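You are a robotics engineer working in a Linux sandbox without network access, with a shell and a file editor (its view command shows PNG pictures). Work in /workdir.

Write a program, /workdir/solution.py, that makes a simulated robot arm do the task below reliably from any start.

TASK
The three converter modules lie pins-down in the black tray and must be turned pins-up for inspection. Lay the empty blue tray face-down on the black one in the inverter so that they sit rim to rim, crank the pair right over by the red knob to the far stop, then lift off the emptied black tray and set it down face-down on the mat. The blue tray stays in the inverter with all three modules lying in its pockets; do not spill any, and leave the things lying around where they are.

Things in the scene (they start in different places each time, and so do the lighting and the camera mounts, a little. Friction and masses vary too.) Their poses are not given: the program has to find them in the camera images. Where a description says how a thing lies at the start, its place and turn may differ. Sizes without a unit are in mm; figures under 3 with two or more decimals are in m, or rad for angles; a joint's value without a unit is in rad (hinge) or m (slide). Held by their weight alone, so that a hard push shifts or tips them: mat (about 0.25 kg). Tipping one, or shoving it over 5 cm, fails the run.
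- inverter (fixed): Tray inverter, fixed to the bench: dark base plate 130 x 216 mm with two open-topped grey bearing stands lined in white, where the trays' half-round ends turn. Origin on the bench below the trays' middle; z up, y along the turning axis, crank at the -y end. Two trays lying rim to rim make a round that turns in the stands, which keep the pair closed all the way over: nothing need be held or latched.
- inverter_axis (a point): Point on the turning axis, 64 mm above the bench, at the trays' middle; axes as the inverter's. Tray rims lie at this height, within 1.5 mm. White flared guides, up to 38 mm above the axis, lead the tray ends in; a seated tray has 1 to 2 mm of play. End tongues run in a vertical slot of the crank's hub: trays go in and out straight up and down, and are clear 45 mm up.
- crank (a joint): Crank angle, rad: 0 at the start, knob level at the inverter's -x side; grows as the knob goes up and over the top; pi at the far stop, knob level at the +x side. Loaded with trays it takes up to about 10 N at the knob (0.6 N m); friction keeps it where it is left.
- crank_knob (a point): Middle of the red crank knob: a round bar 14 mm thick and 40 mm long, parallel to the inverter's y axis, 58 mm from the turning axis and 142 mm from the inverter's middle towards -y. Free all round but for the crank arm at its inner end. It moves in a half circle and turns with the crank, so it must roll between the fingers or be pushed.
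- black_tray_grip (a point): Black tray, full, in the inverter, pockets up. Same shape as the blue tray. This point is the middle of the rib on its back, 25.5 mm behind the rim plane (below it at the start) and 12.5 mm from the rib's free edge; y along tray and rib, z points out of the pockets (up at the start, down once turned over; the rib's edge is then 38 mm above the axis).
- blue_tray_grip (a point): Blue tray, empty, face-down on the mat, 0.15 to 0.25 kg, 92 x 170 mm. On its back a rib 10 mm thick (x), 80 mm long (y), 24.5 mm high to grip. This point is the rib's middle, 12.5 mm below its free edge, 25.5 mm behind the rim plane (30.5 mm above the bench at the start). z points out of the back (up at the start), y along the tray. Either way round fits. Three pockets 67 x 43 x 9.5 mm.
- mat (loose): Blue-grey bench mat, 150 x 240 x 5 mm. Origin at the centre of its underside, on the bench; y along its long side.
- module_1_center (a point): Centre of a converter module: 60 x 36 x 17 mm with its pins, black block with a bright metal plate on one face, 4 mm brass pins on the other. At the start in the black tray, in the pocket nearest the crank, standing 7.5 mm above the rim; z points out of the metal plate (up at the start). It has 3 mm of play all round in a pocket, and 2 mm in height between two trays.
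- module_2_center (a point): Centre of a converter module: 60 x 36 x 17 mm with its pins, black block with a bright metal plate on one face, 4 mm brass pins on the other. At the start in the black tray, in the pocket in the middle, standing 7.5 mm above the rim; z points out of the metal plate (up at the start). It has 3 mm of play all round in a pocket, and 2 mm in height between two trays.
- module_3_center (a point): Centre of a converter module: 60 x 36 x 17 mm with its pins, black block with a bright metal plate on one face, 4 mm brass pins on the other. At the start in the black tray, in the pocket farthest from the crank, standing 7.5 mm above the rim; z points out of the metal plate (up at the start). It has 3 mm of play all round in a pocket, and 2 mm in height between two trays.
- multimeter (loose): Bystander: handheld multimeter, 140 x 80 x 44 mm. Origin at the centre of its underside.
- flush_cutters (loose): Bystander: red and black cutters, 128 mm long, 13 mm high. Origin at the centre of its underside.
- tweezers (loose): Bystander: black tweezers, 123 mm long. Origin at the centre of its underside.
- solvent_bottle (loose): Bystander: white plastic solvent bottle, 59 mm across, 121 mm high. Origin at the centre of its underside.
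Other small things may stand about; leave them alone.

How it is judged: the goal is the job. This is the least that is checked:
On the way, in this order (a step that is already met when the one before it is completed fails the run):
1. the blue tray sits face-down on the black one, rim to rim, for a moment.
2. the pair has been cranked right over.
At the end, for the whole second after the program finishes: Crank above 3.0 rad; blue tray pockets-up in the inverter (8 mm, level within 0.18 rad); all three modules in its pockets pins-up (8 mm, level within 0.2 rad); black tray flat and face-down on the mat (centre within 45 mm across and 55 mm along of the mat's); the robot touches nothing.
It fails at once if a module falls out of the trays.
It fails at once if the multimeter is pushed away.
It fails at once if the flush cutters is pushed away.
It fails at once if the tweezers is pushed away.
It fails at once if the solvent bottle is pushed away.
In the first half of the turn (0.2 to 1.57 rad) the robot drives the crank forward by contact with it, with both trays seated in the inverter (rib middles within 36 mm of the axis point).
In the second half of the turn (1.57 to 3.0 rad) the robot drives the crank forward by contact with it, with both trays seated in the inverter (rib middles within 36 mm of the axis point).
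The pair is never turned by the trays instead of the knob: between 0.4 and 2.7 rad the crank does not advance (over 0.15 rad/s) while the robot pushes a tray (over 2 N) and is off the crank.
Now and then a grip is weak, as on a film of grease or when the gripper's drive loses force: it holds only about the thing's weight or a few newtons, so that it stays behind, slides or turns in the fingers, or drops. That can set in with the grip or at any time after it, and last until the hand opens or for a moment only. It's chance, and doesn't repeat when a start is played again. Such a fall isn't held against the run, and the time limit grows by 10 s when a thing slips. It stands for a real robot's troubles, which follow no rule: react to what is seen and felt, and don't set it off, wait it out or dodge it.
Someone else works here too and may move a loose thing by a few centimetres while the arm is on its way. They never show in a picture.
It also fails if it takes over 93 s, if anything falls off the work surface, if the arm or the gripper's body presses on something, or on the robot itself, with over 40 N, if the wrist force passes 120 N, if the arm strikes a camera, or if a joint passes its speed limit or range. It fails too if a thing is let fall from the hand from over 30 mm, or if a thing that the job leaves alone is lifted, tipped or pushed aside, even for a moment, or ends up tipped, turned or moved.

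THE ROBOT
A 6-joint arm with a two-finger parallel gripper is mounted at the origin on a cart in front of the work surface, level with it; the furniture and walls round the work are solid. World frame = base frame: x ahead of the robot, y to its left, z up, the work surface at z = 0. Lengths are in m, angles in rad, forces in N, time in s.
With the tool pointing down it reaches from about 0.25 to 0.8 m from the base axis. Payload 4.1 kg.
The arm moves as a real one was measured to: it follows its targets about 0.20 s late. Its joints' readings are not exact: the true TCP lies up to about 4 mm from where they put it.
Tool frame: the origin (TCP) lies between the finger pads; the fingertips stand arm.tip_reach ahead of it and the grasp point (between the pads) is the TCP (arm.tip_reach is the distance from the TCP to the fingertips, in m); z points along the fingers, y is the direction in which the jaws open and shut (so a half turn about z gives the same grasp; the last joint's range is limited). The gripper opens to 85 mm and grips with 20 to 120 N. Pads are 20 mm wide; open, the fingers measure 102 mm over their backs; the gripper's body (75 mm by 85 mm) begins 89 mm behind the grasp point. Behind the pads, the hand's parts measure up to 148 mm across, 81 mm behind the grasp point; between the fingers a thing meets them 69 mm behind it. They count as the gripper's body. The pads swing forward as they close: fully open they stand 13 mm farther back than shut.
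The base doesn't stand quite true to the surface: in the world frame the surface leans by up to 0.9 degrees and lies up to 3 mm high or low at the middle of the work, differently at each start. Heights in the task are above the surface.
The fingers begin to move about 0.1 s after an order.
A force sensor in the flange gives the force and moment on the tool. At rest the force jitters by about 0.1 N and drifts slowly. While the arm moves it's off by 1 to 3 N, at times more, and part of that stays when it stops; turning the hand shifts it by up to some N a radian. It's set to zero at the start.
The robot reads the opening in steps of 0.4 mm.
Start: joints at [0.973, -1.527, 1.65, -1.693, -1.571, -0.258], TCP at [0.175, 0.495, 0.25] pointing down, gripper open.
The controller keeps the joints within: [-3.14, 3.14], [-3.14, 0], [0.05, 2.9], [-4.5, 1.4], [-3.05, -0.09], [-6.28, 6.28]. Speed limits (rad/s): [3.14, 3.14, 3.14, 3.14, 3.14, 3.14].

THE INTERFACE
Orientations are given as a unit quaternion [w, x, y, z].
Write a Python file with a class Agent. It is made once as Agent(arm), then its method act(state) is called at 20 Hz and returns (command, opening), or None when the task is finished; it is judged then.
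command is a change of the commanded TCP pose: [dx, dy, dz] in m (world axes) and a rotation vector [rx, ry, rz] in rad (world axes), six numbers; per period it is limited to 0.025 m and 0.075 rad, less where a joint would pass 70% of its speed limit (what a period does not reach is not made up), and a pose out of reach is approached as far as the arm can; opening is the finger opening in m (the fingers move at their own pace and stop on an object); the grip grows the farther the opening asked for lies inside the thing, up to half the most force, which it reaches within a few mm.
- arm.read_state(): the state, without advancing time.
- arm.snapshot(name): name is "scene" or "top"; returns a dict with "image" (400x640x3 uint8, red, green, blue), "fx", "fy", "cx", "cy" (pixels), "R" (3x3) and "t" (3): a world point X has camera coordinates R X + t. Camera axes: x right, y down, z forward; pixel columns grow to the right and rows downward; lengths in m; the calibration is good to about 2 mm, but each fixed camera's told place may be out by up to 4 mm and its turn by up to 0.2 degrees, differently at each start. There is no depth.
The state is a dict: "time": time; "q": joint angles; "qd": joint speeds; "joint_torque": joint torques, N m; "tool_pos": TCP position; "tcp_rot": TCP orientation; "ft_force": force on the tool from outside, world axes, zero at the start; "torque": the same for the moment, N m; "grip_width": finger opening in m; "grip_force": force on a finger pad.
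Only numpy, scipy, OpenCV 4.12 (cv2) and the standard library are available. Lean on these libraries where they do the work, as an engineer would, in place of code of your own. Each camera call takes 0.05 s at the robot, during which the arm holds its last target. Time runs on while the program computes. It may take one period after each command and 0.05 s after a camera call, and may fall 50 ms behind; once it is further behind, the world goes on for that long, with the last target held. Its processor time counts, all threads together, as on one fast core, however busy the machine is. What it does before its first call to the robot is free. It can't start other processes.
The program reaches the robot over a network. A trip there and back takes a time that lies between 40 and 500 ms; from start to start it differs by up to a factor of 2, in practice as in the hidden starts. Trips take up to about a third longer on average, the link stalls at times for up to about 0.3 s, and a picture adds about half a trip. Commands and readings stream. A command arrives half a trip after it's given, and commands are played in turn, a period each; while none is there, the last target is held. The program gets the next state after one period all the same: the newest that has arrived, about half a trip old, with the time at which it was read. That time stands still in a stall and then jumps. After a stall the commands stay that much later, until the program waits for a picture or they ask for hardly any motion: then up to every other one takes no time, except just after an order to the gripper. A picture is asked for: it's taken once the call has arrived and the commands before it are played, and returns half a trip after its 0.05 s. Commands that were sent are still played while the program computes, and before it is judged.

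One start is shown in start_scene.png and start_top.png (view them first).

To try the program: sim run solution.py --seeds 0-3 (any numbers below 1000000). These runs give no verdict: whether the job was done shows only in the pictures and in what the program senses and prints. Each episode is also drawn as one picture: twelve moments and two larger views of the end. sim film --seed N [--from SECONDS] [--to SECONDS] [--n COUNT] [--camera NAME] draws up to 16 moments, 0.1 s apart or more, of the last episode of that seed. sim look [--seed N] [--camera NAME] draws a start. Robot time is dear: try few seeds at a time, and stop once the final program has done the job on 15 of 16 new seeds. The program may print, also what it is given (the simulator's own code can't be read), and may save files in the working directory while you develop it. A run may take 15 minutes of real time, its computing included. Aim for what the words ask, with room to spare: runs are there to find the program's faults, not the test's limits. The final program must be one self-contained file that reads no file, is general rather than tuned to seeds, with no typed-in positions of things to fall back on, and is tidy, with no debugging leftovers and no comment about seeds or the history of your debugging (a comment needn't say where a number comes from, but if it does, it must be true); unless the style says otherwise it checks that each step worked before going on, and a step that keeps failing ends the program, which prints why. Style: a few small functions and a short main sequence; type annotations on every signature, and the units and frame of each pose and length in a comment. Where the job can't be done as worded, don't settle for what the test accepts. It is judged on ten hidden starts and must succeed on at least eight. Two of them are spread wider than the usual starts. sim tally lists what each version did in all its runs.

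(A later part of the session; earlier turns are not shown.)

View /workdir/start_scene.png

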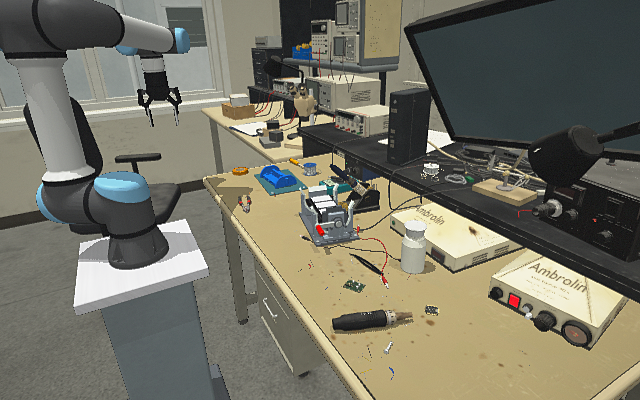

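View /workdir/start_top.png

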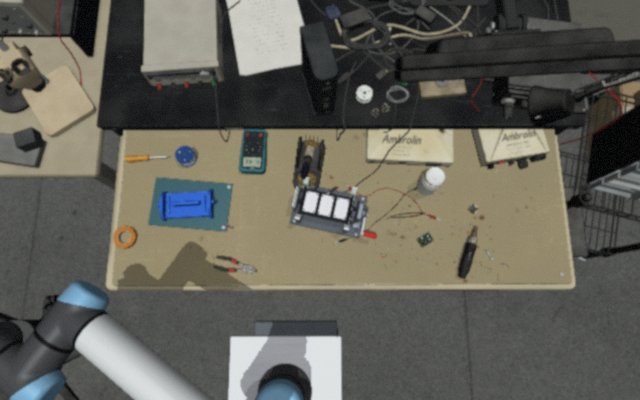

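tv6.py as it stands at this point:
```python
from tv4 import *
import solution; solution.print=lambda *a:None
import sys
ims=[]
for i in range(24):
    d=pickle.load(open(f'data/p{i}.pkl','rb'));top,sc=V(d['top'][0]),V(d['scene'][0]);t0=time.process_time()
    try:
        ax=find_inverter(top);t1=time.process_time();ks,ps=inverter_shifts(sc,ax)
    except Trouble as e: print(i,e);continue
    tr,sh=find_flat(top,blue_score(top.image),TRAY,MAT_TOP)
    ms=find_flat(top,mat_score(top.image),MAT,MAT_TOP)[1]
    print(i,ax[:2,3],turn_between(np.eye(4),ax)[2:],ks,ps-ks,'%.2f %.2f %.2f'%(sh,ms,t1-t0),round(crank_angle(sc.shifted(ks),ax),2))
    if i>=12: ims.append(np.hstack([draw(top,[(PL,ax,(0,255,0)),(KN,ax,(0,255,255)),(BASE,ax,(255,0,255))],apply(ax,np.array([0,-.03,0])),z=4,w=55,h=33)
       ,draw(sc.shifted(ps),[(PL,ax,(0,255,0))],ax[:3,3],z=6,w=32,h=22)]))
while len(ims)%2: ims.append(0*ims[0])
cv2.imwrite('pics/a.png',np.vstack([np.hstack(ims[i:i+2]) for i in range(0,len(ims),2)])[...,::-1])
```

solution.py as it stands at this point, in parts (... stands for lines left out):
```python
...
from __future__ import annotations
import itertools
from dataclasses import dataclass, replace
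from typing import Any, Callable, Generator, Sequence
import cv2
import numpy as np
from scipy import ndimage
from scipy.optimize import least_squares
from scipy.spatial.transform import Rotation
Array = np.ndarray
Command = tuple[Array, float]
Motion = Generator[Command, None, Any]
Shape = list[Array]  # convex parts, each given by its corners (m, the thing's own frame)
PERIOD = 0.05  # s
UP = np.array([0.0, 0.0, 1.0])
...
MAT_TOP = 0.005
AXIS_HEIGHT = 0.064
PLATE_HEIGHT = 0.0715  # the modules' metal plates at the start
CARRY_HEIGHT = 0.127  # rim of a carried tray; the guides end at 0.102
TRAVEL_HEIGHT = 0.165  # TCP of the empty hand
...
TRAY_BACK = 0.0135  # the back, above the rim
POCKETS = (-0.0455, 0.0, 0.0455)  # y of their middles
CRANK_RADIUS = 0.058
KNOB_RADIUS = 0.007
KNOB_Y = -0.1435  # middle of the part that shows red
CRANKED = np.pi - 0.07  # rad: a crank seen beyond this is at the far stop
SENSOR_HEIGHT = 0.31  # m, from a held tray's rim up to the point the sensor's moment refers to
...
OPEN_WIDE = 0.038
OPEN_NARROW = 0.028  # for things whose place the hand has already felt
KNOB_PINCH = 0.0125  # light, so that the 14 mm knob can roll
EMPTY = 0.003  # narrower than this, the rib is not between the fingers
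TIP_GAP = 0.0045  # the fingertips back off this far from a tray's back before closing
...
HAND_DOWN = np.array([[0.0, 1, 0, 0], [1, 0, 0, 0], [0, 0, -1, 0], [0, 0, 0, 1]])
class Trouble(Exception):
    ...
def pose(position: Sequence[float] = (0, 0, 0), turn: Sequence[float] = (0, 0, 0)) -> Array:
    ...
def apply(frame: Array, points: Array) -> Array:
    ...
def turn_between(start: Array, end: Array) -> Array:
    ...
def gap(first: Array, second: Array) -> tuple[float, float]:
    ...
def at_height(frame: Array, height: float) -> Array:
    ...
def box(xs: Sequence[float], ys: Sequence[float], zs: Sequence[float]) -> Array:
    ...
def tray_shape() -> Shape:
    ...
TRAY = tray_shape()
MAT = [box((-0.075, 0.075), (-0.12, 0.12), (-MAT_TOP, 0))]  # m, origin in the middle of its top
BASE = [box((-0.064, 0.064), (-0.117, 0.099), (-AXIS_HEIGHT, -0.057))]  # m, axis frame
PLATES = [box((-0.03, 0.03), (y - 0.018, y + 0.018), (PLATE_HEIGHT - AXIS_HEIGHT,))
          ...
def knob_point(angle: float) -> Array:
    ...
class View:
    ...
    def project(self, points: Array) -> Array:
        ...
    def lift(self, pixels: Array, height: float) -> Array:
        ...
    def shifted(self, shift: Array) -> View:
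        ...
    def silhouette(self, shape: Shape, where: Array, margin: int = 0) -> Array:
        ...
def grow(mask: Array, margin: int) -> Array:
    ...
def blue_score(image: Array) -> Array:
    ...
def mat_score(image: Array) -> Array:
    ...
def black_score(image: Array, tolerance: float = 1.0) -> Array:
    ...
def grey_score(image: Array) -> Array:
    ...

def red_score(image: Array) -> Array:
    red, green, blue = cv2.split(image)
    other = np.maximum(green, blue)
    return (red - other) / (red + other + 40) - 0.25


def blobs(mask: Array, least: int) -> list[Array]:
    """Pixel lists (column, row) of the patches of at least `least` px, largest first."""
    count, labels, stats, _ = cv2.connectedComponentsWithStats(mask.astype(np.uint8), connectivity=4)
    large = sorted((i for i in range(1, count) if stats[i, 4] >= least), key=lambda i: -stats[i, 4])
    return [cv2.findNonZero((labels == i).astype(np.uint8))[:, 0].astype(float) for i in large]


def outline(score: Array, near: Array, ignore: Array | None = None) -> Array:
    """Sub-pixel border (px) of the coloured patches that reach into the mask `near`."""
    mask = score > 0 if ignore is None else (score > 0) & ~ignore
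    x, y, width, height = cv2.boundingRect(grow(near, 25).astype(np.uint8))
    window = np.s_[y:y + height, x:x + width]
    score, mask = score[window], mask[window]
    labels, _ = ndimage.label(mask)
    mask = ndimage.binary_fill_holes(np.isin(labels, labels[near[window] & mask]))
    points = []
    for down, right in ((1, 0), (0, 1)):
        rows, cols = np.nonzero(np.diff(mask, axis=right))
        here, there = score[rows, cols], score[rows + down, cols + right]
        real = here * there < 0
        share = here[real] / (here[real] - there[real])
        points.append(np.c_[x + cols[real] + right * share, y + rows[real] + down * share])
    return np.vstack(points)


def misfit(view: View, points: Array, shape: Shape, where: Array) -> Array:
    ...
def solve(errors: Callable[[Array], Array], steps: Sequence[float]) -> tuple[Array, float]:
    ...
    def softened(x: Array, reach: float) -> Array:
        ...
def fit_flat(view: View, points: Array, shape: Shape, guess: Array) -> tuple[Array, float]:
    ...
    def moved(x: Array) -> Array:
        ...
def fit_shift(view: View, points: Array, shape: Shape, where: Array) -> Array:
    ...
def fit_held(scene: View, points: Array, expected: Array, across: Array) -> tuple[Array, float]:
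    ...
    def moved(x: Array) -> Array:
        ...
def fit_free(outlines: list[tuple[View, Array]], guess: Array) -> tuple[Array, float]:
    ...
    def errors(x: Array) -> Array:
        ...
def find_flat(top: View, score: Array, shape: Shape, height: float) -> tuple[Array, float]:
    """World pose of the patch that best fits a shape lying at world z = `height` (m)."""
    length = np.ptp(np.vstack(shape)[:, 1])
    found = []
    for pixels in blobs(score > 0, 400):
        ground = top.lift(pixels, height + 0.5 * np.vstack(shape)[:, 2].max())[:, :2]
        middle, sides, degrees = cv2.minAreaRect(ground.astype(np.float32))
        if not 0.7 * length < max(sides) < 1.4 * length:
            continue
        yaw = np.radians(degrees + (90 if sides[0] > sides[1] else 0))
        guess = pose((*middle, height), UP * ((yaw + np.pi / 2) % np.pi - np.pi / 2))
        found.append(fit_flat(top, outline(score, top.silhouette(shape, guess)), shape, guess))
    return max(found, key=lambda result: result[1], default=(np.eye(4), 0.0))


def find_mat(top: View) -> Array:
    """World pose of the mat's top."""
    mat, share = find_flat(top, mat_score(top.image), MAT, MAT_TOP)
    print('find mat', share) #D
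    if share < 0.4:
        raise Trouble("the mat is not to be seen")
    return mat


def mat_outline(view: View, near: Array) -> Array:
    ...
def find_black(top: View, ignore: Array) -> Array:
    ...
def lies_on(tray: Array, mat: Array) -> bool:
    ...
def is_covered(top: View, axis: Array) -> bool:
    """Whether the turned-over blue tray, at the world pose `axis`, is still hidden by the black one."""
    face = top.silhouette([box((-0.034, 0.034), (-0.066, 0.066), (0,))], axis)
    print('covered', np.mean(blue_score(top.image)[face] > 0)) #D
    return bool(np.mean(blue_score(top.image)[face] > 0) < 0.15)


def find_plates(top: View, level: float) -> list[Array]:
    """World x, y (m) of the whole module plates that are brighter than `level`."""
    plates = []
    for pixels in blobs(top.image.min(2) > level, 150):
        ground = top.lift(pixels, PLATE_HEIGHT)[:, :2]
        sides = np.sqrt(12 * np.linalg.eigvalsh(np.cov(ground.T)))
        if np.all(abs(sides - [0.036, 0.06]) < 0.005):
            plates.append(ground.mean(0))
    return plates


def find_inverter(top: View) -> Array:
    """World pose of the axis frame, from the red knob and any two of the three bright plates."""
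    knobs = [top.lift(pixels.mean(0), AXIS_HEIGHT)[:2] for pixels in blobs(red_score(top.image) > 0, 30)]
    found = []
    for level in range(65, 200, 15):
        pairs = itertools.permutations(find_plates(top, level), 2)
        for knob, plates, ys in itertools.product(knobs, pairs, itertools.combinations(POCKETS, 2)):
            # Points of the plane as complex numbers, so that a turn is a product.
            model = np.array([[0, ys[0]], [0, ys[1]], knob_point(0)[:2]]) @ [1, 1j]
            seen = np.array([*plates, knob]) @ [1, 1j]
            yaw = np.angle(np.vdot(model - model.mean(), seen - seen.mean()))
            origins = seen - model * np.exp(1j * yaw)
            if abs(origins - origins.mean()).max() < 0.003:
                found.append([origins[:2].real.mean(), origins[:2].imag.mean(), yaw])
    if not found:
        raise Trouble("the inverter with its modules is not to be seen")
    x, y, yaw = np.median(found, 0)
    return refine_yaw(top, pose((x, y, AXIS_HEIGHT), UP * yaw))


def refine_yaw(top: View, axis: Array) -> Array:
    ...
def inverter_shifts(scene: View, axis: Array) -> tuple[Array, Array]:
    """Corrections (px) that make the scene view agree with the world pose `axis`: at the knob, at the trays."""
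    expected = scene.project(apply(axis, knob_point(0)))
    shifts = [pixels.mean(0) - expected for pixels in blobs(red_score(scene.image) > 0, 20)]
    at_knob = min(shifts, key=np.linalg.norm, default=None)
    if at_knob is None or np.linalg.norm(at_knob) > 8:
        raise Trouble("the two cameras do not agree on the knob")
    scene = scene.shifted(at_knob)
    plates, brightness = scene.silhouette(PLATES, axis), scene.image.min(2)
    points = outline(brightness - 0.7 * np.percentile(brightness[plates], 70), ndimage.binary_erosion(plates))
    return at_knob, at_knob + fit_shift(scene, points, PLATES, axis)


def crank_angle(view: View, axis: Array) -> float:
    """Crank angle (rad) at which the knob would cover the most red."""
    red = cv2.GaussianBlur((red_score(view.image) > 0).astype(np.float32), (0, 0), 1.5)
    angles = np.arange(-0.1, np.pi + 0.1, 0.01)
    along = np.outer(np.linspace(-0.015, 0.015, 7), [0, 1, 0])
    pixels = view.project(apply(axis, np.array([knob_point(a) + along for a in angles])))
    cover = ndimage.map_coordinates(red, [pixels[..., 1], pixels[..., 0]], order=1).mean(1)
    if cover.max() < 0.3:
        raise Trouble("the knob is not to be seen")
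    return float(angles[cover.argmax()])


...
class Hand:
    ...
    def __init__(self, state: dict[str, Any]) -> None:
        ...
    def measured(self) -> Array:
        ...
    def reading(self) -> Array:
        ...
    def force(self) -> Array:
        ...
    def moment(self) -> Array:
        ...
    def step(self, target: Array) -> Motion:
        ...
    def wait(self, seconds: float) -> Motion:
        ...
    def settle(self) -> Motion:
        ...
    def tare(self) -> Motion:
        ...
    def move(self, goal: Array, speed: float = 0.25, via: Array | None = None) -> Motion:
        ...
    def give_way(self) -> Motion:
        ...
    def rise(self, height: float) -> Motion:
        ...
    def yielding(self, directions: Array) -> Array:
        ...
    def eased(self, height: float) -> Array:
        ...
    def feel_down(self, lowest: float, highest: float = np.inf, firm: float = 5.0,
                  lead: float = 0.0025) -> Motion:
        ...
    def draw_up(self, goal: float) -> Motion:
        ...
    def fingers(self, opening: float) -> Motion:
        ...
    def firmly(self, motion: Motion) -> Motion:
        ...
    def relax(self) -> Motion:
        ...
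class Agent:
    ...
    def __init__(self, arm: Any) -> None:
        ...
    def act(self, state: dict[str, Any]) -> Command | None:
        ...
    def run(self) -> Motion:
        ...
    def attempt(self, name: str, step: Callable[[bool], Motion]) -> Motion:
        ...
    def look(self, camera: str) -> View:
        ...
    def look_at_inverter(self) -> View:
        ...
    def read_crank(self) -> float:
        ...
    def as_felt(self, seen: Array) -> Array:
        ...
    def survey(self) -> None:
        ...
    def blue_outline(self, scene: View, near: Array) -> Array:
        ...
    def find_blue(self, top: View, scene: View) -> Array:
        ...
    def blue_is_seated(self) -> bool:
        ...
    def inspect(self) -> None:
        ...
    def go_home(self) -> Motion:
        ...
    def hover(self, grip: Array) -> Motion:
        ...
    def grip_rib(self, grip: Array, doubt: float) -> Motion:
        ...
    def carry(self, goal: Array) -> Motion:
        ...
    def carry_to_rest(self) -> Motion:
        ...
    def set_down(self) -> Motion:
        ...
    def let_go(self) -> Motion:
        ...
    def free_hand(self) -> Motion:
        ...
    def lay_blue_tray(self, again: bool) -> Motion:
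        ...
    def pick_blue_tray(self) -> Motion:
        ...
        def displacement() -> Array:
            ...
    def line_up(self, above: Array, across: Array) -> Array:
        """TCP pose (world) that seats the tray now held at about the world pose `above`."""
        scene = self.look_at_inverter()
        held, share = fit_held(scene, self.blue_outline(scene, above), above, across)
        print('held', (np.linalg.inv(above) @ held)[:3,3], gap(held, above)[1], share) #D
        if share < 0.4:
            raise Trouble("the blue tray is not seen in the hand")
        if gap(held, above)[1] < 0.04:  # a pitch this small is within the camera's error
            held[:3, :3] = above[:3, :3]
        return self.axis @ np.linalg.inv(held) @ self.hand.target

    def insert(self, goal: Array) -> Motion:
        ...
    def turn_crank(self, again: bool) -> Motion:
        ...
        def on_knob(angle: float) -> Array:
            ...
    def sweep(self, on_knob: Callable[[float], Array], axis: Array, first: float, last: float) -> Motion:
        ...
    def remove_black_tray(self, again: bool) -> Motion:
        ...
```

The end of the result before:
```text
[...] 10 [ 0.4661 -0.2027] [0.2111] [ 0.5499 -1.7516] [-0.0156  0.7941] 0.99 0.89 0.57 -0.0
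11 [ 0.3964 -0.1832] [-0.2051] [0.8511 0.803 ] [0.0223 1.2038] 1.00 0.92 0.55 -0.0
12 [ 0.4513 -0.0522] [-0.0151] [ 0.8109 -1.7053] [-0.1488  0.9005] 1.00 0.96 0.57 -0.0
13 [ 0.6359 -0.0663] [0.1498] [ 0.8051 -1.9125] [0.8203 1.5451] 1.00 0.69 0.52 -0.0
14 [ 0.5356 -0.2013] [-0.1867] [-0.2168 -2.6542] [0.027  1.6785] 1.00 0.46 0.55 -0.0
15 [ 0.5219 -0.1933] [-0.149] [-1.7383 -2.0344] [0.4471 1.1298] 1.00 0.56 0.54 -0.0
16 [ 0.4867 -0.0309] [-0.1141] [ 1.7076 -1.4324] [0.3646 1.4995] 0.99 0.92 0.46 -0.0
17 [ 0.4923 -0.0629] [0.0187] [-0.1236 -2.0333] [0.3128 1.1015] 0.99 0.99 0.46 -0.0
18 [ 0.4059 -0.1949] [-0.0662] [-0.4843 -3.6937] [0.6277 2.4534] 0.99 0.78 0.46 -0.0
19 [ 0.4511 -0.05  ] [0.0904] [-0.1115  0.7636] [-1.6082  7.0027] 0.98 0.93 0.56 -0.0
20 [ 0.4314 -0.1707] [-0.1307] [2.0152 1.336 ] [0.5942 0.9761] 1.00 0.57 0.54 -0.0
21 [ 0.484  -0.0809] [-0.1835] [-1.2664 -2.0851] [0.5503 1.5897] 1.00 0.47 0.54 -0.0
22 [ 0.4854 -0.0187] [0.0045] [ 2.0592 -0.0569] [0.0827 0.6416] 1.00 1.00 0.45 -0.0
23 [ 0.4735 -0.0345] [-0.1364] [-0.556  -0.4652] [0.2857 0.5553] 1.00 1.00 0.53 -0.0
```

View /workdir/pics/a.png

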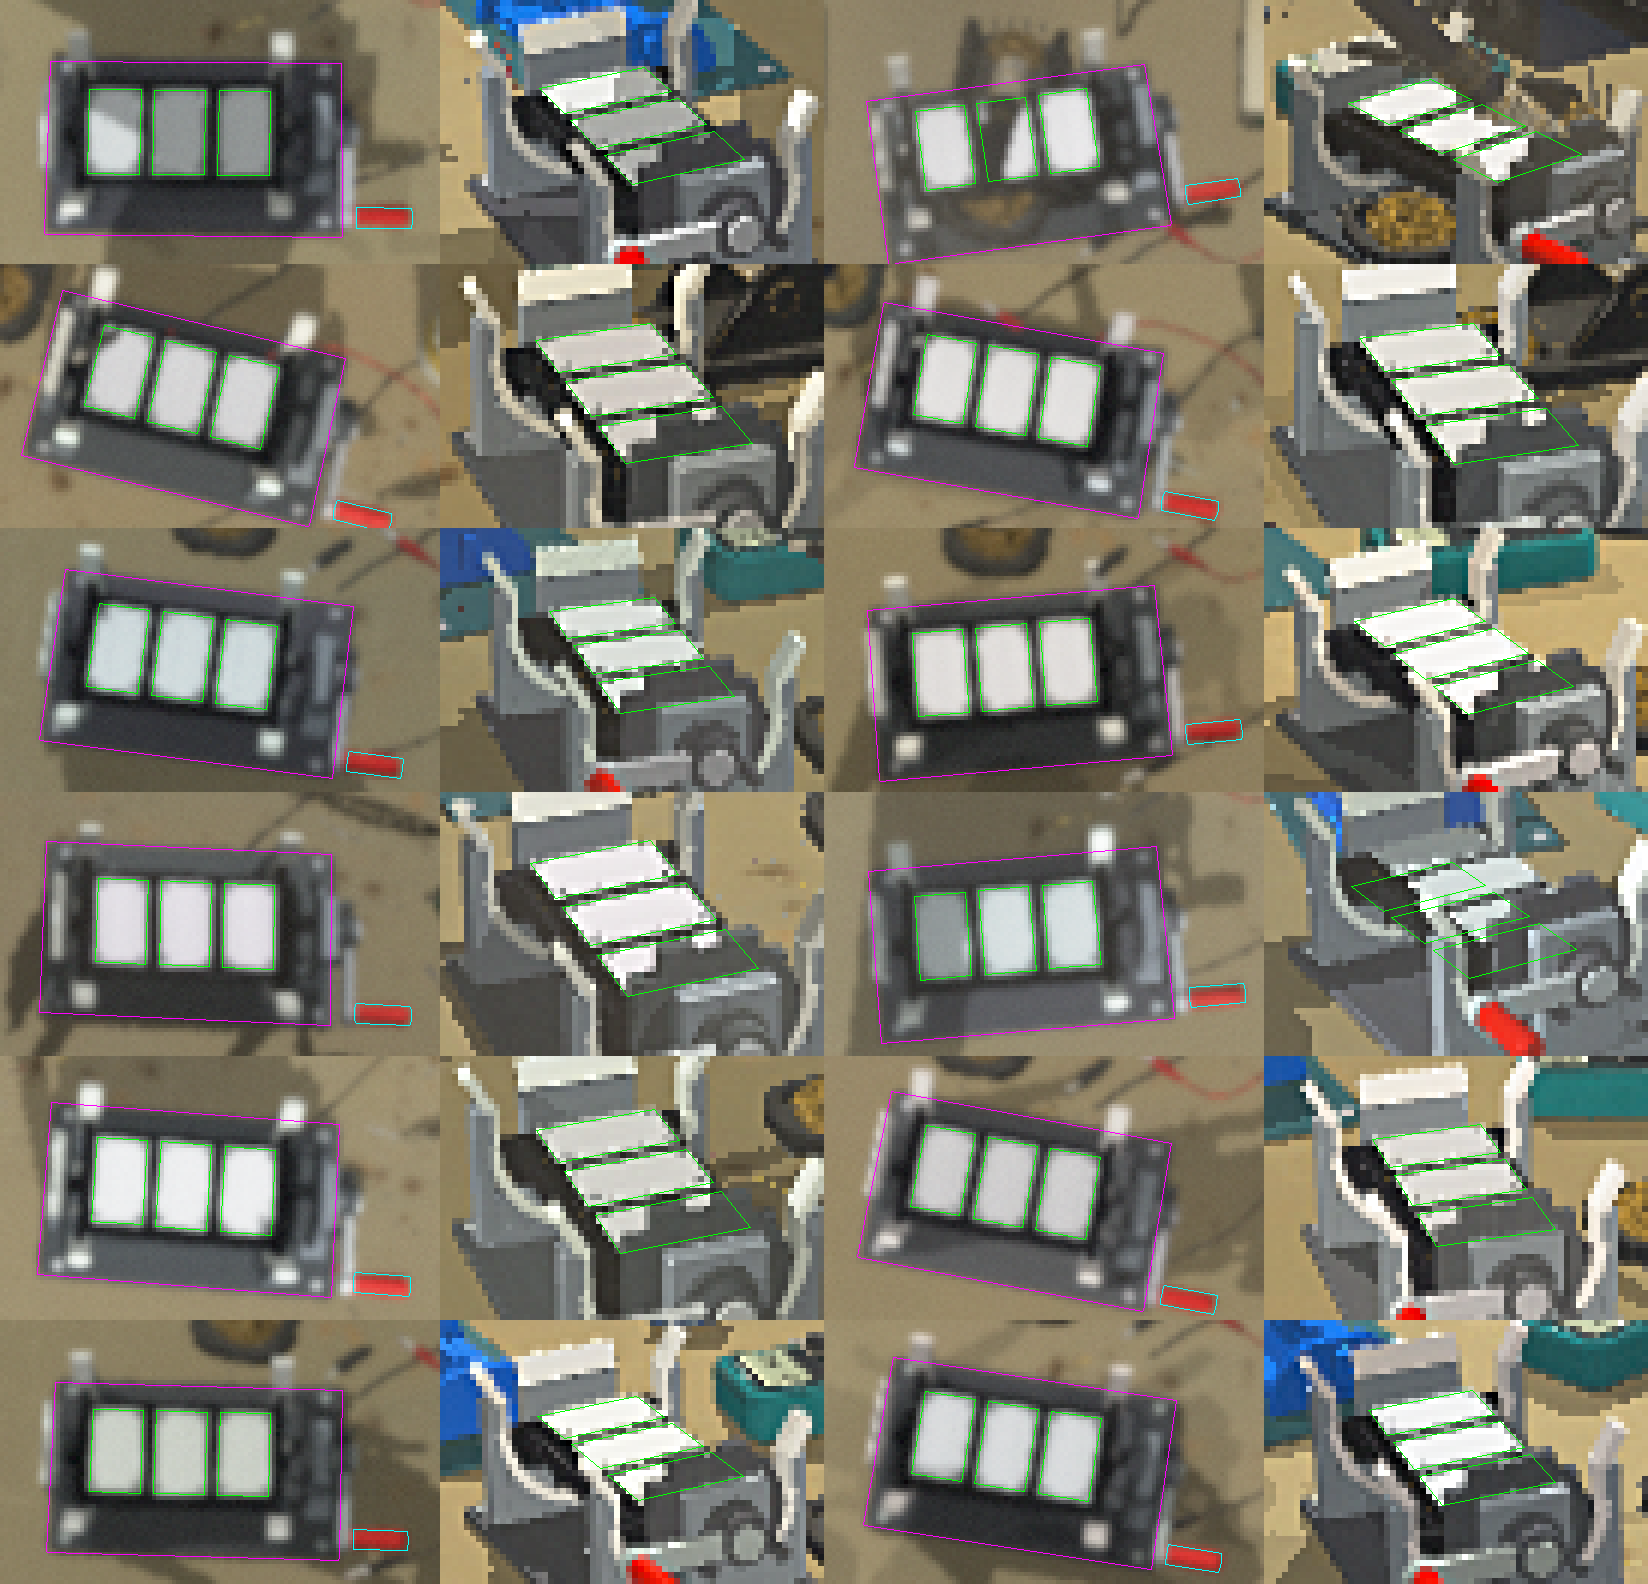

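```bash
cd /workdir; python3 - <<'E'
s=open('solution.py').read()
def between(a,b,new):
    global s
    i=s.index(a);j=s.index(b,i);s=s[:i]+new+s[j:]
between("    plates, brightness = scene.silhouette(PLATES","def crank_angle",'''    brightness, points = scene.image.min(2), []
    for plate in PLATES:  # one by one, as a shadow may lie on some
        face = scene.silhouette([plate], axis)
        border = outline(brightness - 0.7 * np.percentile(brightness[face], 70), ndimage.binary_erosion(face))
        points.extend(border[abs(misfit(scene, border, [plate], axis)) < 2.5])
    further = fit_shift(scene, np.reshape(points, (-1, 2)), PLATES, axis)
    return at_knob, at_knob + (further if np.linalg.norm(further) < 3.5 else 0)


''')
between("def blobs(","def outline(",'''def blobs(mask: Array, least: int) -> list[Array]:
    """Pixel lists (column, row) of the patches of at least `least` px."""
    _, labels, stats, _ = cv2.connectedComponentsWithStats(mask.astype(np.uint8), connectivity=4)
    return [np.argwhere(labels[y:y + height, x:x + width].T == label) + [x, y]
            for label, (x, y, width, height, area) in enumerate(stats) if label and area >= least]


''')
s=s.replace("for pixels in blobs(top.image.min(2) > level, 150):","for pixels in blobs(bright, 150):").replace('''def find_plates(top: View, level: float) -> list[Array]:
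    """World x, y (m) of the whole module plates that are brighter than `level`."""''','''def find_plates(top: View, bright: Array) -> list[Array]:
    """World x, y (m) of the whole module plates in the mask `bright`."""''').replace("find_plates(top, level)","find_plates(top, brightness > level)").replace("    found = []\n    for level in","    brightness, found = top.image.min(2), []\n    for level in")
s=s.replace('''    if share < 0.4:
        raise Trouble("the mat''','''    if share < 0.3:
        raise Trouble("the mat''')
open('solution.py','w').write(s)
E
python3 tv6.py | cut -c1-120; cat solution.py
```

```text
0 [ 0.5158 -0.1091] [0.1974] [ 2.2197 -0.16  ] [0.1256 1.0525] 0.99 0.57 0.31 -0.0
1 [ 0.506 -0.111] [-0.2117] [-0.6808 -1.4968] [0.18   0.5159] 0.99 0.88 0.31 -0.0
2 [ 0.405  -0.1763] [0.0385] [-0.9581  1.4867] [0.4482 0.8138] 1.00 0.57 0.29 -0.01
3 [ 0.4101 -0.18  ] [-0.1804] [-1.9364  1.2943] [ 0.3111 -0.0131] 1.00 1.00 0.29 -0.0
4 [ 0.5011 -0.0676] [-0.1849] [ 0.3096 -1.958 ] [-0.1009  1.5062] 0.99 0.55 0.31 -0.0
5 [ 0.4605 -0.0534] [-0.0955] [ 0.5532 -0.0178] [-0.126   0.6502] 0.99 0.88 0.27 -0.0
6 [ 0.4984 -0.0799] [-0.051] [-1.0385 -2.4059] [0.868  1.4865] 1.00 1.00 0.24 -0.0
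7 [ 0.4876 -0.126 ] [0.1276] [ 0.3342 -1.4556] [0.6387 1.5353] 1.00 0.79 0.29 -0.0
8 [ 0.5241 -0.0595] [-0.1172] [-1.0709  0.1479] [0.527  0.3377] 1.00 1.00 0.23 -0.0
9 [ 0.515  -0.1296] [0.1161] [-2.7909 -1.0981] [0.426  1.1331] 0.99 0.95 0.29 -0.0
10 [ 0.4661 -0.2027] [0.2111] [ 0.5499 -1.7516] [-0.0574  0.8122] 0.99 0.89 0.35 -0.0
11 [ 0.3964 -0.1832] [-0.2051] [0.8511 0.803 ] [0.0061 1.1592] 1.00 0.92 0.26 -0.0
12 [ 0.4513 -0.0522] [-0.0151] [ 0.8109 -1.7053] [-0.3229  0.8519] 1.00 0.96 0.35 -0.0
13 [ 0.6359 -0.0663] [0.1498] [ 0.8051 -1.9125] [-0.8881  0.7059] 1.00 0.69 0.25 -0.0
14 [ 0.5356 -0.2013] [-0.1867] [-0.2168 -2.6542] [-0.0261  1.7526] 1.00 0.46 0.29 -0.0
15 [ 0.5219 -0.1933] [-0.149] [-1.7383 -2.0344] [0.3183 1.0623] 1.00 0.56 0.27 -0.0
16 [ 0.4867 -0.0309] [-0.1141] [ 1.7076 -1.4324] [0.3453 1.4845] 0.99 0.92 0.26 -0.0
17 [ 0.4923 -0.0629] [0.0187] [-0.1236 -2.0333] [0.3289 1.1443] 0.99 0.99 0.23 -0.0
18 [ 0.4059 -0.1949] [-0.0662] [-0.4843 -3.6937] [-0.3348  1.1432] 0.99 0.78 0.23 -0.0
19 [ 0.4511 -0.05  ] [0.0904] [-0.1115  0.7636] [-0.5499 -0.1422] 0.98 0.93 0.34 -0.0
20 [ 0.4314 -0.1707] [-0.1307] [2.0152 1.336 ] [0.4763 0.9751] 1.00 0.57 0.32 -0.0
21 [ 0.484  -0.0809] [-0.1835] [-1.2664 -2.0851] [-0.0505  0.6922] 1.00 0.47 0.29 -0.0
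22 [ 0.4854 -0.0187] [0.0045] [ 2.0592 -0.0569] [0.1746 0.5398] 1.00 1.00 0.26 -0.0
23 [ 0.4735 -0.0345] [-0.1364] [-0.556  -0.4652] [0.2802 0.5661] 1.00 1.00 0.28 -0.0
"""Turn three modules over with the tray inverter.

Lengths are in m, angles in rad, forces in N, times in s, picture positions in px.
A pose is a 4x4 matrix from a thing's own frame to the world (base) frame.
Tray frame: origin in the middle of the rim plane, y along the rib, z out of the back.
Axis frame: origin on the turning axis at the trays' middle, z up, crank at -y.
A tray seated face-down in the inverter therefore has the pose of the axis frame.
"""
from __future__ import annotations

import itertools
from dataclasses import dataclass, replace
from typing import Any, Callable, Generator, Sequence

import cv2
import numpy as np
from scipy import ndimage
from scipy.optimize import least_squares
from scipy.spatial.transform import Rotation

Array = np.ndarray
Command = tuple[Array, float]
Motion = Generator[Command, None, Any]
Shape = list[Array]  # convex parts, each given by its corners (m, the thing's own frame)

PERIOD = 0.05  # s
UP = np.array([0.0, 0.0, 1.0])

# Heights above the bench (m).
MAT_TOP = 0.005
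AXIS_HEIGHT = 0.064
PLATE_HEIGHT = 0.0715  # the modules' metal plates at the start
CARRY_HEIGHT = 0.127  # rim of a carried tray; the guides end at 0.102
TRAVEL_HEIGHT = 0.165  # TCP of the empty hand

# Lengths in the tray and axis frames (m).
TRAY_BACK = 0.0135  # the back, above the rim
POCKETS = (-0.0455, 0.0, 0.0455)  # y of their middles
CRANK_RADIUS = 0.058
KNOB_RADIUS = 0.007
KNOB_Y = -0.1435  # middle of the part that shows red

CRANKED = np.pi - 0.07  # rad: a crank seen beyond this is at the far stop
SENSOR_HEIGHT = 0.31  # m, from a held tray's rim up to the point the sensor's moment refers to

# Finger openings (m).
OPEN_WIDE = 0.038
OPEN_NARROW = 0.028  # for things whose place the hand has already felt
KNOB_PINCH = 0.0125  # light, so that the 14 mm knob can roll
EMPTY = 0.003  # narrower than this, the rib is not between the fingers
TIP_GAP = 0.0045  # the fingertips back off this far from a tray's back before closing

# Tool axes in the frame of a gripped thing: fingers along -z, jaws closing along x.
HAND_DOWN = np.array([[0.0, 1, 0, 0], [1, 0, 0, 0], [0, 0, -1, 0], [0, 0, 0, 1]])


class Trouble(Exception):
    """A step did not work; the message says how."""


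# ---------------------------------------------------------------- geometry

def pose(position: Sequence[float] = (0, 0, 0), turn: Sequence[float] = (0, 0, 0)) -> Array:
    """Pose from a position (m) and a rotation vector (rad), both in the parent frame."""
    matrix = np.eye(4)
    matrix[:3, :3] = Rotation.from_rotvec(turn).as_matrix()
    matrix[:3, 3] = position
    return matrix


def apply(frame: Array, points: Array) -> Array:
    """Points (m) given in `frame`, expressed in its parent frame."""
    return np.asarray(points) @ frame[:3, :3].T + frame[:3, 3]


def turn_between(start: Array, end: Array) -> Array:
    """Rotation vector (rad, world axes) from one pose to another."""
    return Rotation.from_matrix(end[:3, :3] @ start[:3, :3].T).as_rotvec()


def gap(first: Array, second: Array) -> tuple[float, float]:
    """Distance (m) and angle (rad) between two poses."""
    return (float(np.linalg.norm(first[:3, 3] - second[:3, 3])),
            float(np.linalg.norm(turn_between(first, second))))


def at_height(frame: Array, height: float) -> Array:
    """The same pose with its world z set to `height` (m)."""
    return pose(UP * (height - frame[2, 3])) @ frame


def box(xs: Sequence[float], ys: Sequence[float], zs: Sequence[float]) -> Array:
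    """Corners of a box from its extents (m)."""
    return np.array(list(itertools.product(xs, ys, zs)))


def tray_shape() -> Shape:
    """Body, rib, half-round ends and tongues (m, tray frame)."""
    parts = [box((-0.0385, 0.0385), (-0.068, 0.068), (0, TRAY_BACK)),
             box((-0.005, 0.005), (-0.04, 0.04), (TRAY_BACK, 0.038))]
    for end in (-1, 1):
        parts.append(np.array([[0.0455 * np.cos(a), end * y, 0.045 * np.sin(a)]
                               for a in np.linspace(0, np.pi, 11) for y in (0.068, 0.075)]))
        parts.append(box((-0.0045, 0.0045), (end * 0.075, end * 0.084), (0, 0.033)))
    return parts


TRAY = tray_shape()
MAT = [box((-0.075, 0.075), (-0.12, 0.12), (-MAT_TOP, 0))]  # m, origin in the middle of its top
BASE = [box((-0.064, 0.064), (-0.117, 0.099), (-AXIS_HEIGHT, -0.057))]  # m, axis frame
PLATES = [box((-0.03, 0.03), (y - 0.018, y + 0.018), (PLATE_HEIGHT - AXIS_HEIGHT,))
          for y in POCKETS]  # m, axis frame


def knob_point(angle: float) -> Array:
    """Middle of the knob (m, axis frame) at a crank angle (rad)."""
    return np.array([-CRANK_RADIUS * np.cos(angle), KNOB_Y, CRANK_RADIUS * np.sin(angle)])


# ---------------------------------------------------------------- vision

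@dataclass
class View:
    """A picture with its calibration; world point X (m) has camera coordinates R X + t."""
    image: Array
    focal: Array  # px
    centre: Array  # px
    R: Array
    t: Array

    def project(self, points: Array) -> Array:
        """Pixels of world points (m)."""
        local = points @ self.R.T + self.t
        return local[..., :2] / local[..., 2:] * self.focal + self.centre

    def lift(self, pixels: Array, height: float) -> Array:
        """World points (m) seen at `pixels` and lying at world z = `height` (m)."""
        flat = (pixels - self.centre) / self.focal
        rays = np.concatenate([flat, np.ones_like(flat[..., :1])], -1) @ self.R
        eye = -self.R.T @ self.t
        return eye + rays * (height - eye[2]) / rays[..., 2:]

    def shifted(self, shift: Array) -> View:
        """The view with its calibration corrected by `shift` (px)."""
        return replace(self, centre=self.centre + shift)

    def silhouette(self, shape: Shape, where: Array, margin: int = 0) -> Array:
        """Mask of a shape at a world pose, grown by `margin` (px)."""
        mask = np.zeros(self.image.shape[:2], np.uint8)
        for part in shape:
            hull = cv2.convexHull(np.round(self.project(apply(where, part))).astype(np.int32))
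            cv2.fillConvexPoly(mask, hull, 1)
        return grow(mask, margin)


def grow(mask: Array, margin: int) -> Array:
    """A mask widened by `margin` (px)."""
    return cv2.dilate(mask.astype(np.uint8), np.ones((2 * margin + 1,) * 2, np.uint8)) > 0


# Colour scores: positive where a pixel has the colour.

def blue_score(image: Array) -> Array:
    _, green, blue = cv2.split(image)
    return np.minimum((blue - green) / (blue + green + 10) - 0.17, (blue - green - 18) / 100)


def mat_score(image: Array) -> Array:
    red, green, blue = cv2.split(image)
    teal = (green - red) / (green + red + 10)
    return np.minimum(np.minimum(teal - 0.06, 0.4 - teal), 0.08 - abs(blue - green) / (blue + green + 10))


def black_score(image: Array, tolerance: float = 1.0) -> Array:
    bright = image.max(2)
    dark, usual = np.percentile(bright[::4, ::4], (5, 75))
    return np.minimum((dark + 0.42 * tolerance * (usual - dark) - bright) / 200,
                      0.22 * tolerance - (bright - image.min(2)) / (bright + 15))


def grey_score(image: Array) -> Array:
    """Grey as against the tan bench."""
    red, _, blue = cv2.split(image)
    return 0.09 - (red - blue) / (red + blue + 10)


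def red_score(image: Array) -> Array:
    red, green, blue = cv2.split(image)
    other = np.maximum(green, blue)
    return (red - other) / (red + other + 40) - 0.25


def blobs(mask: Array, least: int) -> list[Array]:
    """Pixel lists (column, row) of the patches of at least `least` px."""
    _, labels, stats, _ = cv2.connectedComponentsWithStats(mask.astype(np.uint8), connectivity=4)
    return [np.argwhere(labels[y:y + height, x:x + width].T == label) + [x, y]
            for label, (x, y, width, height, area) in enumerate(stats) if label and area >= least]


def outline(score: Array, near: Array, ignore: Array | None = None) -> Array:
    """Sub-pixel border (px) of the coloured patches that reach into the mask `near`."""
    mask = score > 0 if ignore is None else (score > 0) & ~ignore
    x, y, width, height = cv2.boundingRect(grow(near, 25).astype(np.uint8))
    window = np.s_[y:y + height, x:x + width]
    score, mask = score[window], mask[window]
    labels, _ = ndimage.label(mask)
    mask = ndimage.binary_fill_holes(np.isin(labels, labels[near[window] & mask]))
    points = []
    for down, right in ((1, 0), (0, 1)):
        rows, cols = np.nonzero(np.diff(mask, axis=right))
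        here, there = score[rows, cols], score[rows + down, cols + right]
        real = here * there < 0
        share = here[real] / (here[real] - there[real])
        points.append(np.c_[x + cols[real] + right * share, y + rows[real] + down * share])
    return np.vstack(points)


def misfit(view: View, points: Array, shape: Shape, where: Array) -> Array:
    """How far (px) each point lies outside (+) or inside (-) the shape's silhouette."""
    distances = []
    for part in shape:
        corners = view.project(apply(where, part))
        hull = corners[cv2.convexHull(corners.astype(np.float32), returnPoints=False)[:, 0]]
        sides = np.roll(hull, -1, 0) - hull
        normals = sides[:, ::-1] * [1, -1] / np.linalg.norm(sides, axis=1, keepdims=True)
        distances.append((points @ normals.T - (hull * normals).sum(1)).max(1))
    return np.min(distances, 0)


def solve(errors: Callable[[Array], Array], steps: Sequence[float]) -> tuple[Array, float]:
    """Parameters that lay a silhouette on an outline, and the share of the outline that fits.

    `steps` are parameter changes worth about a pixel. Points inside the silhouette count
    for little, as they are usually the edge of something in front.
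    """
    def softened(x: Array, reach: float) -> Array:
        error = errors(x * steps)
        scale = np.where(error > 0, reach, 0.7)
        return np.sign(error) * scale * np.sqrt(np.log1p((error / scale) ** 2))

    x = np.zeros(len(steps))
    if len(errors(x)) < 25:
        return x, 0.0
    for reach in (3.0, 0.7):
        x = least_squares(lambda v: softened(v - 100, reach), x + 100, diff_step=1e-3,
                          xtol=1e-4, ftol=1e-3, max_nfev=25).x - 100
    return x * steps, float(np.mean(abs(errors(x * steps)) < 1.0))


def fit_flat(view: View, points: Array, shape: Shape, guess: Array) -> tuple[Array, float]:
    """World pose of a shape that lies as `guess` does, but for its place and yaw."""
    def moved(x: Array) -> Array:
        return guess @ pose((x[0], x[1], 0), UP * x[2])

    x, share = solve(lambda x: misfit(view, points, shape, moved(x)), (0.003, 0.003, 0.04))
    return moved(x), share


def fit_shift(view: View, points: Array, shape: Shape, where: Array) -> Array:
    """Correction (px) that makes a view agree with a known world pose of a shape."""
    return solve(lambda x: misfit(view.shifted(x), points, shape, where), (1.0, 1.0))[0]


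def fit_held(scene: View, points: Array, expected: Array, across: Array) -> tuple[Array, float]:
    """World pose of a tray that may lie off `expected` along `across` (unit, world), in height and in pitch."""
    pivot = UP * 0.027  # m, tray frame: where the pads hold the rib

    def moved(x: Array) -> Array:
        return pose(across * x[0] + UP * x[1]) @ expected @ pose(pivot, (x[2], 0, 0)) @ pose(-pivot)

    x, share = solve(lambda x: misfit(scene, points, TRAY, moved(x)), (0.003, 0.003, 0.04))
    return moved(x), share


def fit_free(outlines: list[tuple[View, Array]], guess: Array) -> tuple[Array, float]:
    """World pose of a tray in any attitude near `guess`, from its outlines (px) in several views."""
    def errors(x: Array) -> Array:
        return np.concatenate([misfit(view, points, TRAY, guess @ pose(x[:3], x[3:]))
                               for view, points in outlines])

    x, share = solve(errors, (0.003, 0.003, 0.003, 0.04, 0.08, 0.04))
    return guess @ pose(x[:3], x[3:]), share


def find_flat(top: View, score: Array, shape: Shape, height: float) -> tuple[Array, float]:
    """World pose of the patch that best fits a shape lying at world z = `height` (m)."""
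    length = np.ptp(np.vstack(shape)[:, 1])
    found = []
    for pixels in blobs(score > 0, 400):
        ground = top.lift(pixels, height + 0.5 * np.vstack(shape)[:, 2].max())[:, :2]
        middle, sides, degrees = cv2.minAreaRect(ground.astype(np.float32))
        if not 0.7 * length < max(sides) < 1.4 * length:
            continue
        yaw = np.radians(degrees + (90 if sides[0] > sides[1] else 0))
        guess = pose((*middle, height), UP * ((yaw + np.pi / 2) % np.pi - np.pi / 2))
        found.append(fit_flat(top, outline(score, top.silhouette(shape, guess)), shape, guess))
    return max(found, key=lambda result: result[1], default=(np.eye(4), 0.0))


def find_mat(top: View) -> Array:
    """World pose of the mat's top."""
    mat, share = find_flat(top, mat_score(top.image), MAT, MAT_TOP)
    print('find mat', share) #D
    if share < 0.3:
< truncated lines 329-658 >
...things that are not trays."""
        top, scene = self.look("top"), self.look("scene")
        self.axis = find_inverter(top)  # pose, world
        self.knob_shift, self.axis_shift = inverter_shifts(scene, self.axis)  # px
        self.seat = self.axis @ self.grip  # TCP pose, world, on a seated tray; refined by feel later
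        tray, share = find_flat(top, blue_score(top.image), TRAY, MAT_TOP)
        if share < 0.7:
            raise Trouble("the blue tray is not to be seen")
        self.rest = tray @ self.grip  # TCP pose, world, at which a held tray can be put down
        self.mat_grip_height = self.rest[2, 3]  # m, world: TCP on a tray that stands on the mat
        self.other_blue = grow((blue_score(scene.image) > 0) & ~scene.silhouette(TRAY, tray, 5), 1)
        self.other_black = grow(ndimage.binary_opening(black_score(top.image) > 0, np.ones((4, 4))), 2)
        self.other_black &= ~top.silhouette(TRAY, tray, 8)
        print('axis', self.axis[:3,3], turn_between(np.eye(4), self.axis)[2], self.axis_shift) #D

    def blue_outline(self, scene: View, near: Array) -> Array:
        """Outline (px) of the blue tray in a scene picture, given about its world pose."""
        return outline(blue_score(scene.image), scene.silhouette(TRAY, near, 4), self.other_blue)

    def find_blue(self, top: View, scene: View) -> Array:
        """World pose of the blue tray, lying flat on the bench or, after a fall, in any attitude."""
        score = blue_score(top.image)
        flat, share = find_flat(top, score, TRAY, MAT_TOP)
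        print('flat', flat[:3,3], turn_between(np.eye(4), flat)[2], share) #D
        if share > 0.9:
            return flat
        scene = scene.shifted(self.axis_shift)
        from_top = outline(score, top.silhouette(TRAY, flat))
        found = []
        for height, pitch in itertools.product((0.03, 0.08), (-0.4, 0.0, 0.4)):
            guess = flat @ pose(turn=(pitch, 0, 0))
            guess[:3, 3] = top.lift(top.project(flat[:3, 3]), height)
            found.append(fit_free([(top, from_top), (scene, self.blue_outline(scene, guess))], guess))
        tray, share = max(found, key=lambda result: result[1])
        print('free', tray[:3,3], turn_between(np.eye(4), tray), share) #D
        if share < 0.6 or tray[2, 2] < 0.7:
            raise Trouble("the blue tray is not seen to lie back-up")
        return tray

    def blue_is_seated(self) -> bool:
        scene = self.look_at_inverter()
        tray, share = fit_held(scene, self.blue_outline(scene, self.axis), self.axis, self.axis[:3, 0])
        distance, angle = gap(tray, self.axis)
        print('seated?', (np.linalg.inv(self.axis) @ tray)[:3,3], angle, share) #D
        return share > 0.45 and distance < 0.007 and angle < 0.06

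    def inspect(self) -> None:
        """Check that each pocket of the blue tray shows a module with its bright plate down."""
        top = self.look("top")
        blue, bright = blue_score(top.image) > 0, top.image.min(2) > 140
        for y in POCKETS:
            pocket = top.silhouette([box((-0.024, 0.024), (y - 0.012, y + 0.012), (0.003,))], self.axis)
            print('pocket', blue[pocket].mean(), bright[pocket].mean()) #D
            if blue[pocket].mean() > 0.3 or bright[pocket].mean() > 0.5:
                raise Trouble("a pocket of the blue tray holds no module pins-up")

    # Handling a tray

    def go_home(self) -> Motion:
        if gap(self.hand.target, self.home)[0] > 0.001:
            yield from self.hand.move(self.home)
            yield from self.hand.settle()

    def hover(self, grip: Array) -> Motion:
        """Bring the open hand from home to 50 mm short of a TCP pose (world)."""
        goal = grip @ pose(-UP * 0.05)
        self.hand.opening = OPEN_WIDE
        yield from self.hand.move(goal, via=at_height(goal, self.home[2, 3])[:3, 3])
        yield from self.hand.settle()

    def grip_rib(self, grip: Array, doubt: float) -> Motion:
        """Feel for the tray's back from `doubt` (m) above a TCP pose (world), then close on the rib."""
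        hand = self.hand
        yield from hand.move(pose(UP * doubt) @ grip, 0.1)
        yield from hand.tare()
        yield from hand.feel_down(grip[2, 3] - 0.02)
        yield from hand.move(pose(UP * TIP_GAP) @ hand.target)
        yield from hand.fingers(0.0)
        print('touch', hand.target[2,3] - grip[2,3], hand.state['grip_width'], hand.state['grip_force'], hand.force) #D
        if not EMPTY < hand.state["grip_width"] < 0.013:
            raise Trouble("the fingers did not close on the rib")
        hand.carrying = True
        yield from hand.relax()

    def carry(self, goal: Array) -> Motion:
        """Carry a tray to a TCP pose (world), on the path that keeps off the back of the bench."""
        front, back = sorted((self.hand.target[:3, 3], goal[:3, 3]), key=lambda point: point[0])
        yield from self.hand.move(goal, 0.2, via=np.array([front[0], back[1], max(front[2], back[2])]))
        yield from self.hand.settle()

    def carry_to_rest(self) -> Motion:
        yield from self.carry(at_height(self.rest, self.hand.target[2, 3]))

    def set_down(self) -> Motion:
        """Lower the held tray until the mat bears it, at about the TCP pose `self.rest`."""
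        yield from self.hand.move(at_height(self.rest, min(self.hand.target[2, 3], self.rest[2, 3] + 0.025)), 0.12)
        yield from self.hand.tare()
        yield from self.hand.feel_down(self.rest[2, 3] - 0.025, firm=12.0, lead=0.004)
        print('down', self.hand.target[2,3] - self.rest[2,3]) #D

    def let_go(self) -> Motion:
        yield from self.hand.fingers(max(self.hand.opening, OPEN_NARROW))
        yield from self.hand.rise(TRAVEL_HEIGHT)
        yield from self.hand.settle()

    def free_hand(self) -> Motion:
        """Put a tray that is still held down at `self.rest`, open the fingers and rise."""
        hand = self.hand
        if hand.carrying:
            if np.linalg.norm((hand.target - self.rest)[:2, 3]) > 0.01:
                yield from hand.draw_up(CARRY_HEIGHT + self.grip[2, 3])
                yield from self.carry_to_rest()
            yield from self.set_down()
        yield from self.let_go()

    # The three steps

    def lay_blue_tray(self, again: bool) -> Motion:
        yield from self.go_home()
        if again and self.blue_is_seated():
            return
        across = yield from self.pick_blue_tray()
        above = at_height(self.axis, CARRY_HEIGHT)
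        yield from self.carry(at_height(above @ self.grip, self.mat_grip_height + CARRY_HEIGHT - MAT_TOP))
        yield from self.insert(self.line_up(above, across))
        yield from self.let_go()
        if not self.blue_is_seated():
            raise Trouble("the blue tray does not lie rim to rim with the black one")

    def pick_blue_tray(self) -> Motion:
        """Lift the blue tray; return the direction (unit, world) in which the fingers centred it."""
        hand = self.hand
        top, scene = self.look("top"), self.look("scene")
        tray = self.find_blue(top, scene)
        shift = fit_shift(scene, self.blue_outline(scene, tray), TRAY, tray)

        def displacement() -> Array:
            """Present pose of the tray in the frame of its first pose."""
            view = self.look("scene").shifted(shift)
            return np.linalg.inv(tray) @ fit_flat(view, self.blue_outline(view, tray), TRAY, tray)[0]

        yield from self.hover(tray @ self.grip)
        distance, angle = gap(displacement(), np.eye(4))
        print('recheck', distance, angle) #D
        if distance > 0.005 or angle > 0.08:
            raise Trouble("the blue tray has been moved")
        yield from self.grip_rib(tray @ self.grip, 0.007)
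        if tray[2, 3] > 2 * MAT_TOP:  # it has fallen on or against the inverter
            yield from hand.draw_up(CARRY_HEIGHT + self.grip[2, 3])
            return tray[:3, 0]
        moved = displacement()
        print('gripped', moved[:3,3]) #D
        if abs(moved[1, 3]) > 0.007:
            hand.carrying = False
            raise Trouble("the rib is not gripped in its middle")
        self.rest, self.mat_grip_height = hand.target, hand.target[2, 3]
        lift = pose(UP * (CARRY_HEIGHT - tray[2, 3]))
        yield from hand.firmly(hand.move(lift @ hand.target))
        yield from hand.firmly(hand.settle())
        scene, expected = self.look("scene").shifted(shift), lift @ tray @ pose((moved[0, 3], 0, 0))
        held, share = fit_held(scene, self.blue_outline(scene, expected), expected, tray[:3, 0])
        distance, angle = gap(held, expected)
        print('lifted', distance, angle, share) #D
        if share < 0.4 or distance > 0.009 or angle > 0.1:
            raise Trouble("the blue tray has slid in the fingers")
        return tray[:3, 0]

    def line_up(self, above: Array, across: Array) -> Array:
        """TCP pose (world) that seats the tray now held at about the world pose `above`."""
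        scene = self.look_at_inverter()
        held, share = fit_held(scene, self.blue_outline(scene, above), above, across)
        print('held', (np.linalg.inv(above) @ held)[:3,3], gap(held, above)[1], share) #D
        if share < 0.4:
            raise Trouble("the blue tray is not seen in the hand")
        if gap(held, above)[1] < 0.04:  # a pitch this small is within the camera's error
            held[:3, :3] = above[:3, :3]
        return self.axis @ np.linalg.inv(held) @ self.hand.target

    def insert(self, goal: Array) -> Motion:
        """Lower the held tray by feel into its seat, expected at the TCP pose `goal` (world)."""
        hand = self.hand
        across, along = self.axis[:3, 0], self.axis[:3, 1]
        self.seat[:3, 3] = goal[:3, 3]
        # The far guide is one smooth flare while the hub has steps, so err towards the far guide.
        yield from hand.move(pose(UP * 0.046 + along * 0.0025) @ goal)
        yield from hand.tare()
        for _ in range(6):
            if (yield from hand.feel_down(goal[2, 3] - 0.014, goal[2, 3] + 0.008, lead=0.0035)):
                print('seat', (hand.target[:3,3]-goal[:3,3]) @ self.axis[:3,:3], turn_between(goal, hand.target)[2], hand.state['time']) #D
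                self.seat[:3, 3] = hand.target[:3, 3]
                return
            # The moment tells on which side the tray is caught; step away from it.
            if hand.measured[2, 3] > goal[2, 3] + 0.026:  # an end is on top of the hub
                aside = -along * 0.0025 * np.sign(hand.moment @ across)
            else:  # the tongue is on an edge of the slot
                aside = across * 0.0012 * np.sign(hand.moment @ along)
            print('ledge', hand.state['time'], (hand.measured[:3,3]-goal[:3,3]) @ self.axis[:3,:3], hand.force, np.cross(hand.moment, UP) @ self.axis[:3,:3] / -hand.force[2]) #D
            yield from hand.move(at_height(hand.target, hand.measured[2, 3] + 0.002))
            yield from hand.move(pose(aside) @ hand.target)
            yield from hand.settle()
        raise Trouble("the blue tray does not go into the inverter")

    def turn_crank(self, again: bool) -> Motion:
        hand = self.hand
        axis = self.as_felt(self.axis)
        first = max(self.read_crank(), 0.0) if again else 0.0
        if first > CRANKED:
            return

        def on_knob(angle: float) -> Array:
            """TCP pose (world) at a crank angle; on the way up the knob rolls towards the fingertips."""
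            rolled = KNOB_RADIUS * (min(angle, np.pi / 2) - min(first, np.pi / 2))
            return axis @ pose(knob_point(angle) + [0, -0.002, rolled - 0.005]) @ HAND_DOWN

        hand.opening = OPEN_WIDE
        yield from hand.move(at_height(on_knob(first), max(TRAVEL_HEIGHT, hand.target[2, 3])))
        yield from hand.move(on_knob(first), 0.12)
        yield from hand.tare()
        yield from hand.fingers(KNOB_PINCH)
        yield from hand.relax()
        yield from self.sweep(on_knob, axis, first, max(first, np.pi - 0.15))
        yield from hand.feel_down(axis[2, 3] - 0.02, firm=15.0)
        print('stop', hand.state['time'], hand.target[2,3] - axis[2,3]) #D
        yield from self.let_go()
        angle = self.read_crank()
        print('angle', angle) #D
        if angle < CRANKED:
            raise Trouble(f"the crank stands at {angle:.2f} rad, short of the far stop")

    def sweep(self, on_knob: Callable[[float], Array], axis: Array, first: float, last: float) -> Motion:
        """Lead the knob from one crank angle to another (rad), yielding across its path."""
        hand = self.hand
        offset = hand.target[:3, 3] - on_knob(first)[:3, 3]  # m, world
        slack = 0
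        for u in np.linspace(0, 1, int(np.sqrt(last - first) * 3.0 / PERIOD) + 2)[1:]:
            angle = first + (last - first) * u * u * (3 - 2 * u)
            radial = axis[:3, :3] @ [-np.cos(angle), 0, np.sin(angle)]
            offset = offset + hand.yielding(np.array([radial, axis[:3, 1]]))
            yield from hand.step(pose(offset) @ on_knob(angle))
            slack = slack + 1 if hand.state["grip_force"] < 6 else 0
            if slack > 1 or np.linalg.norm(hand.force) > 26:
                yield from hand.give_way()
                raise Trouble("the knob does not follow the hand")

    def remove_black_tray(self, again: bool) -> Motion:
        hand = self.hand
        if again:
            yield from self.go_home()
        top, scene = self.look("top"), self.look("scene")
        mat = find_mat(top)
        shift = fit_shift(scene, mat_outline(scene, mat), MAT, mat)
        if is_covered(top, self.axis):
            hand.opening = OPEN_NARROW
            yield from hand.move(at_height(self.seat, TRAVEL_HEIGHT))
            yield from self.grip_rib(self.seat, 0.012 if again else 0.001)
            start = AXIS_HEIGHT
        else:
            tray = find_black(top, self.other_black)
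            if lies_on(tray, mat):
                return
            yield from self.hover(tray @ self.grip)
            yield from self.grip_rib(tray @ self.grip, 0.007)
            start = MAT_TOP
        self.rest = hand.target
        yield from hand.firmly(hand.draw_up(hand.target[2, 3] + CARRY_HEIGHT - start))
        yield from hand.firmly(hand.settle())
        self.rest = at_height(self.as_felt(mat) @ self.grip, self.mat_grip_height)
        yield from self.carry_to_rest()
        scene = self.look("scene").shifted(shift)
        now, share = fit_flat(scene, mat_outline(scene, mat), MAT, mat)
        print('mat', mat[:3,3], gap(now, mat), share) #D
        if share > 0.4 and gap(now, mat)[0] > 0.014:
            self.rest = at_height(self.as_felt(now) @ self.grip, self.rest[2, 3])
            yield from self.carry_to_rest()
        yield from self.set_down()
        yield from self.let_go()
        yield from self.go_home()
        top = self.look("top")
        if not lies_on(find_black(top, self.other_black), find_mat(top)):
            raise Trouble("the black tray does not lie well on the mat")
```

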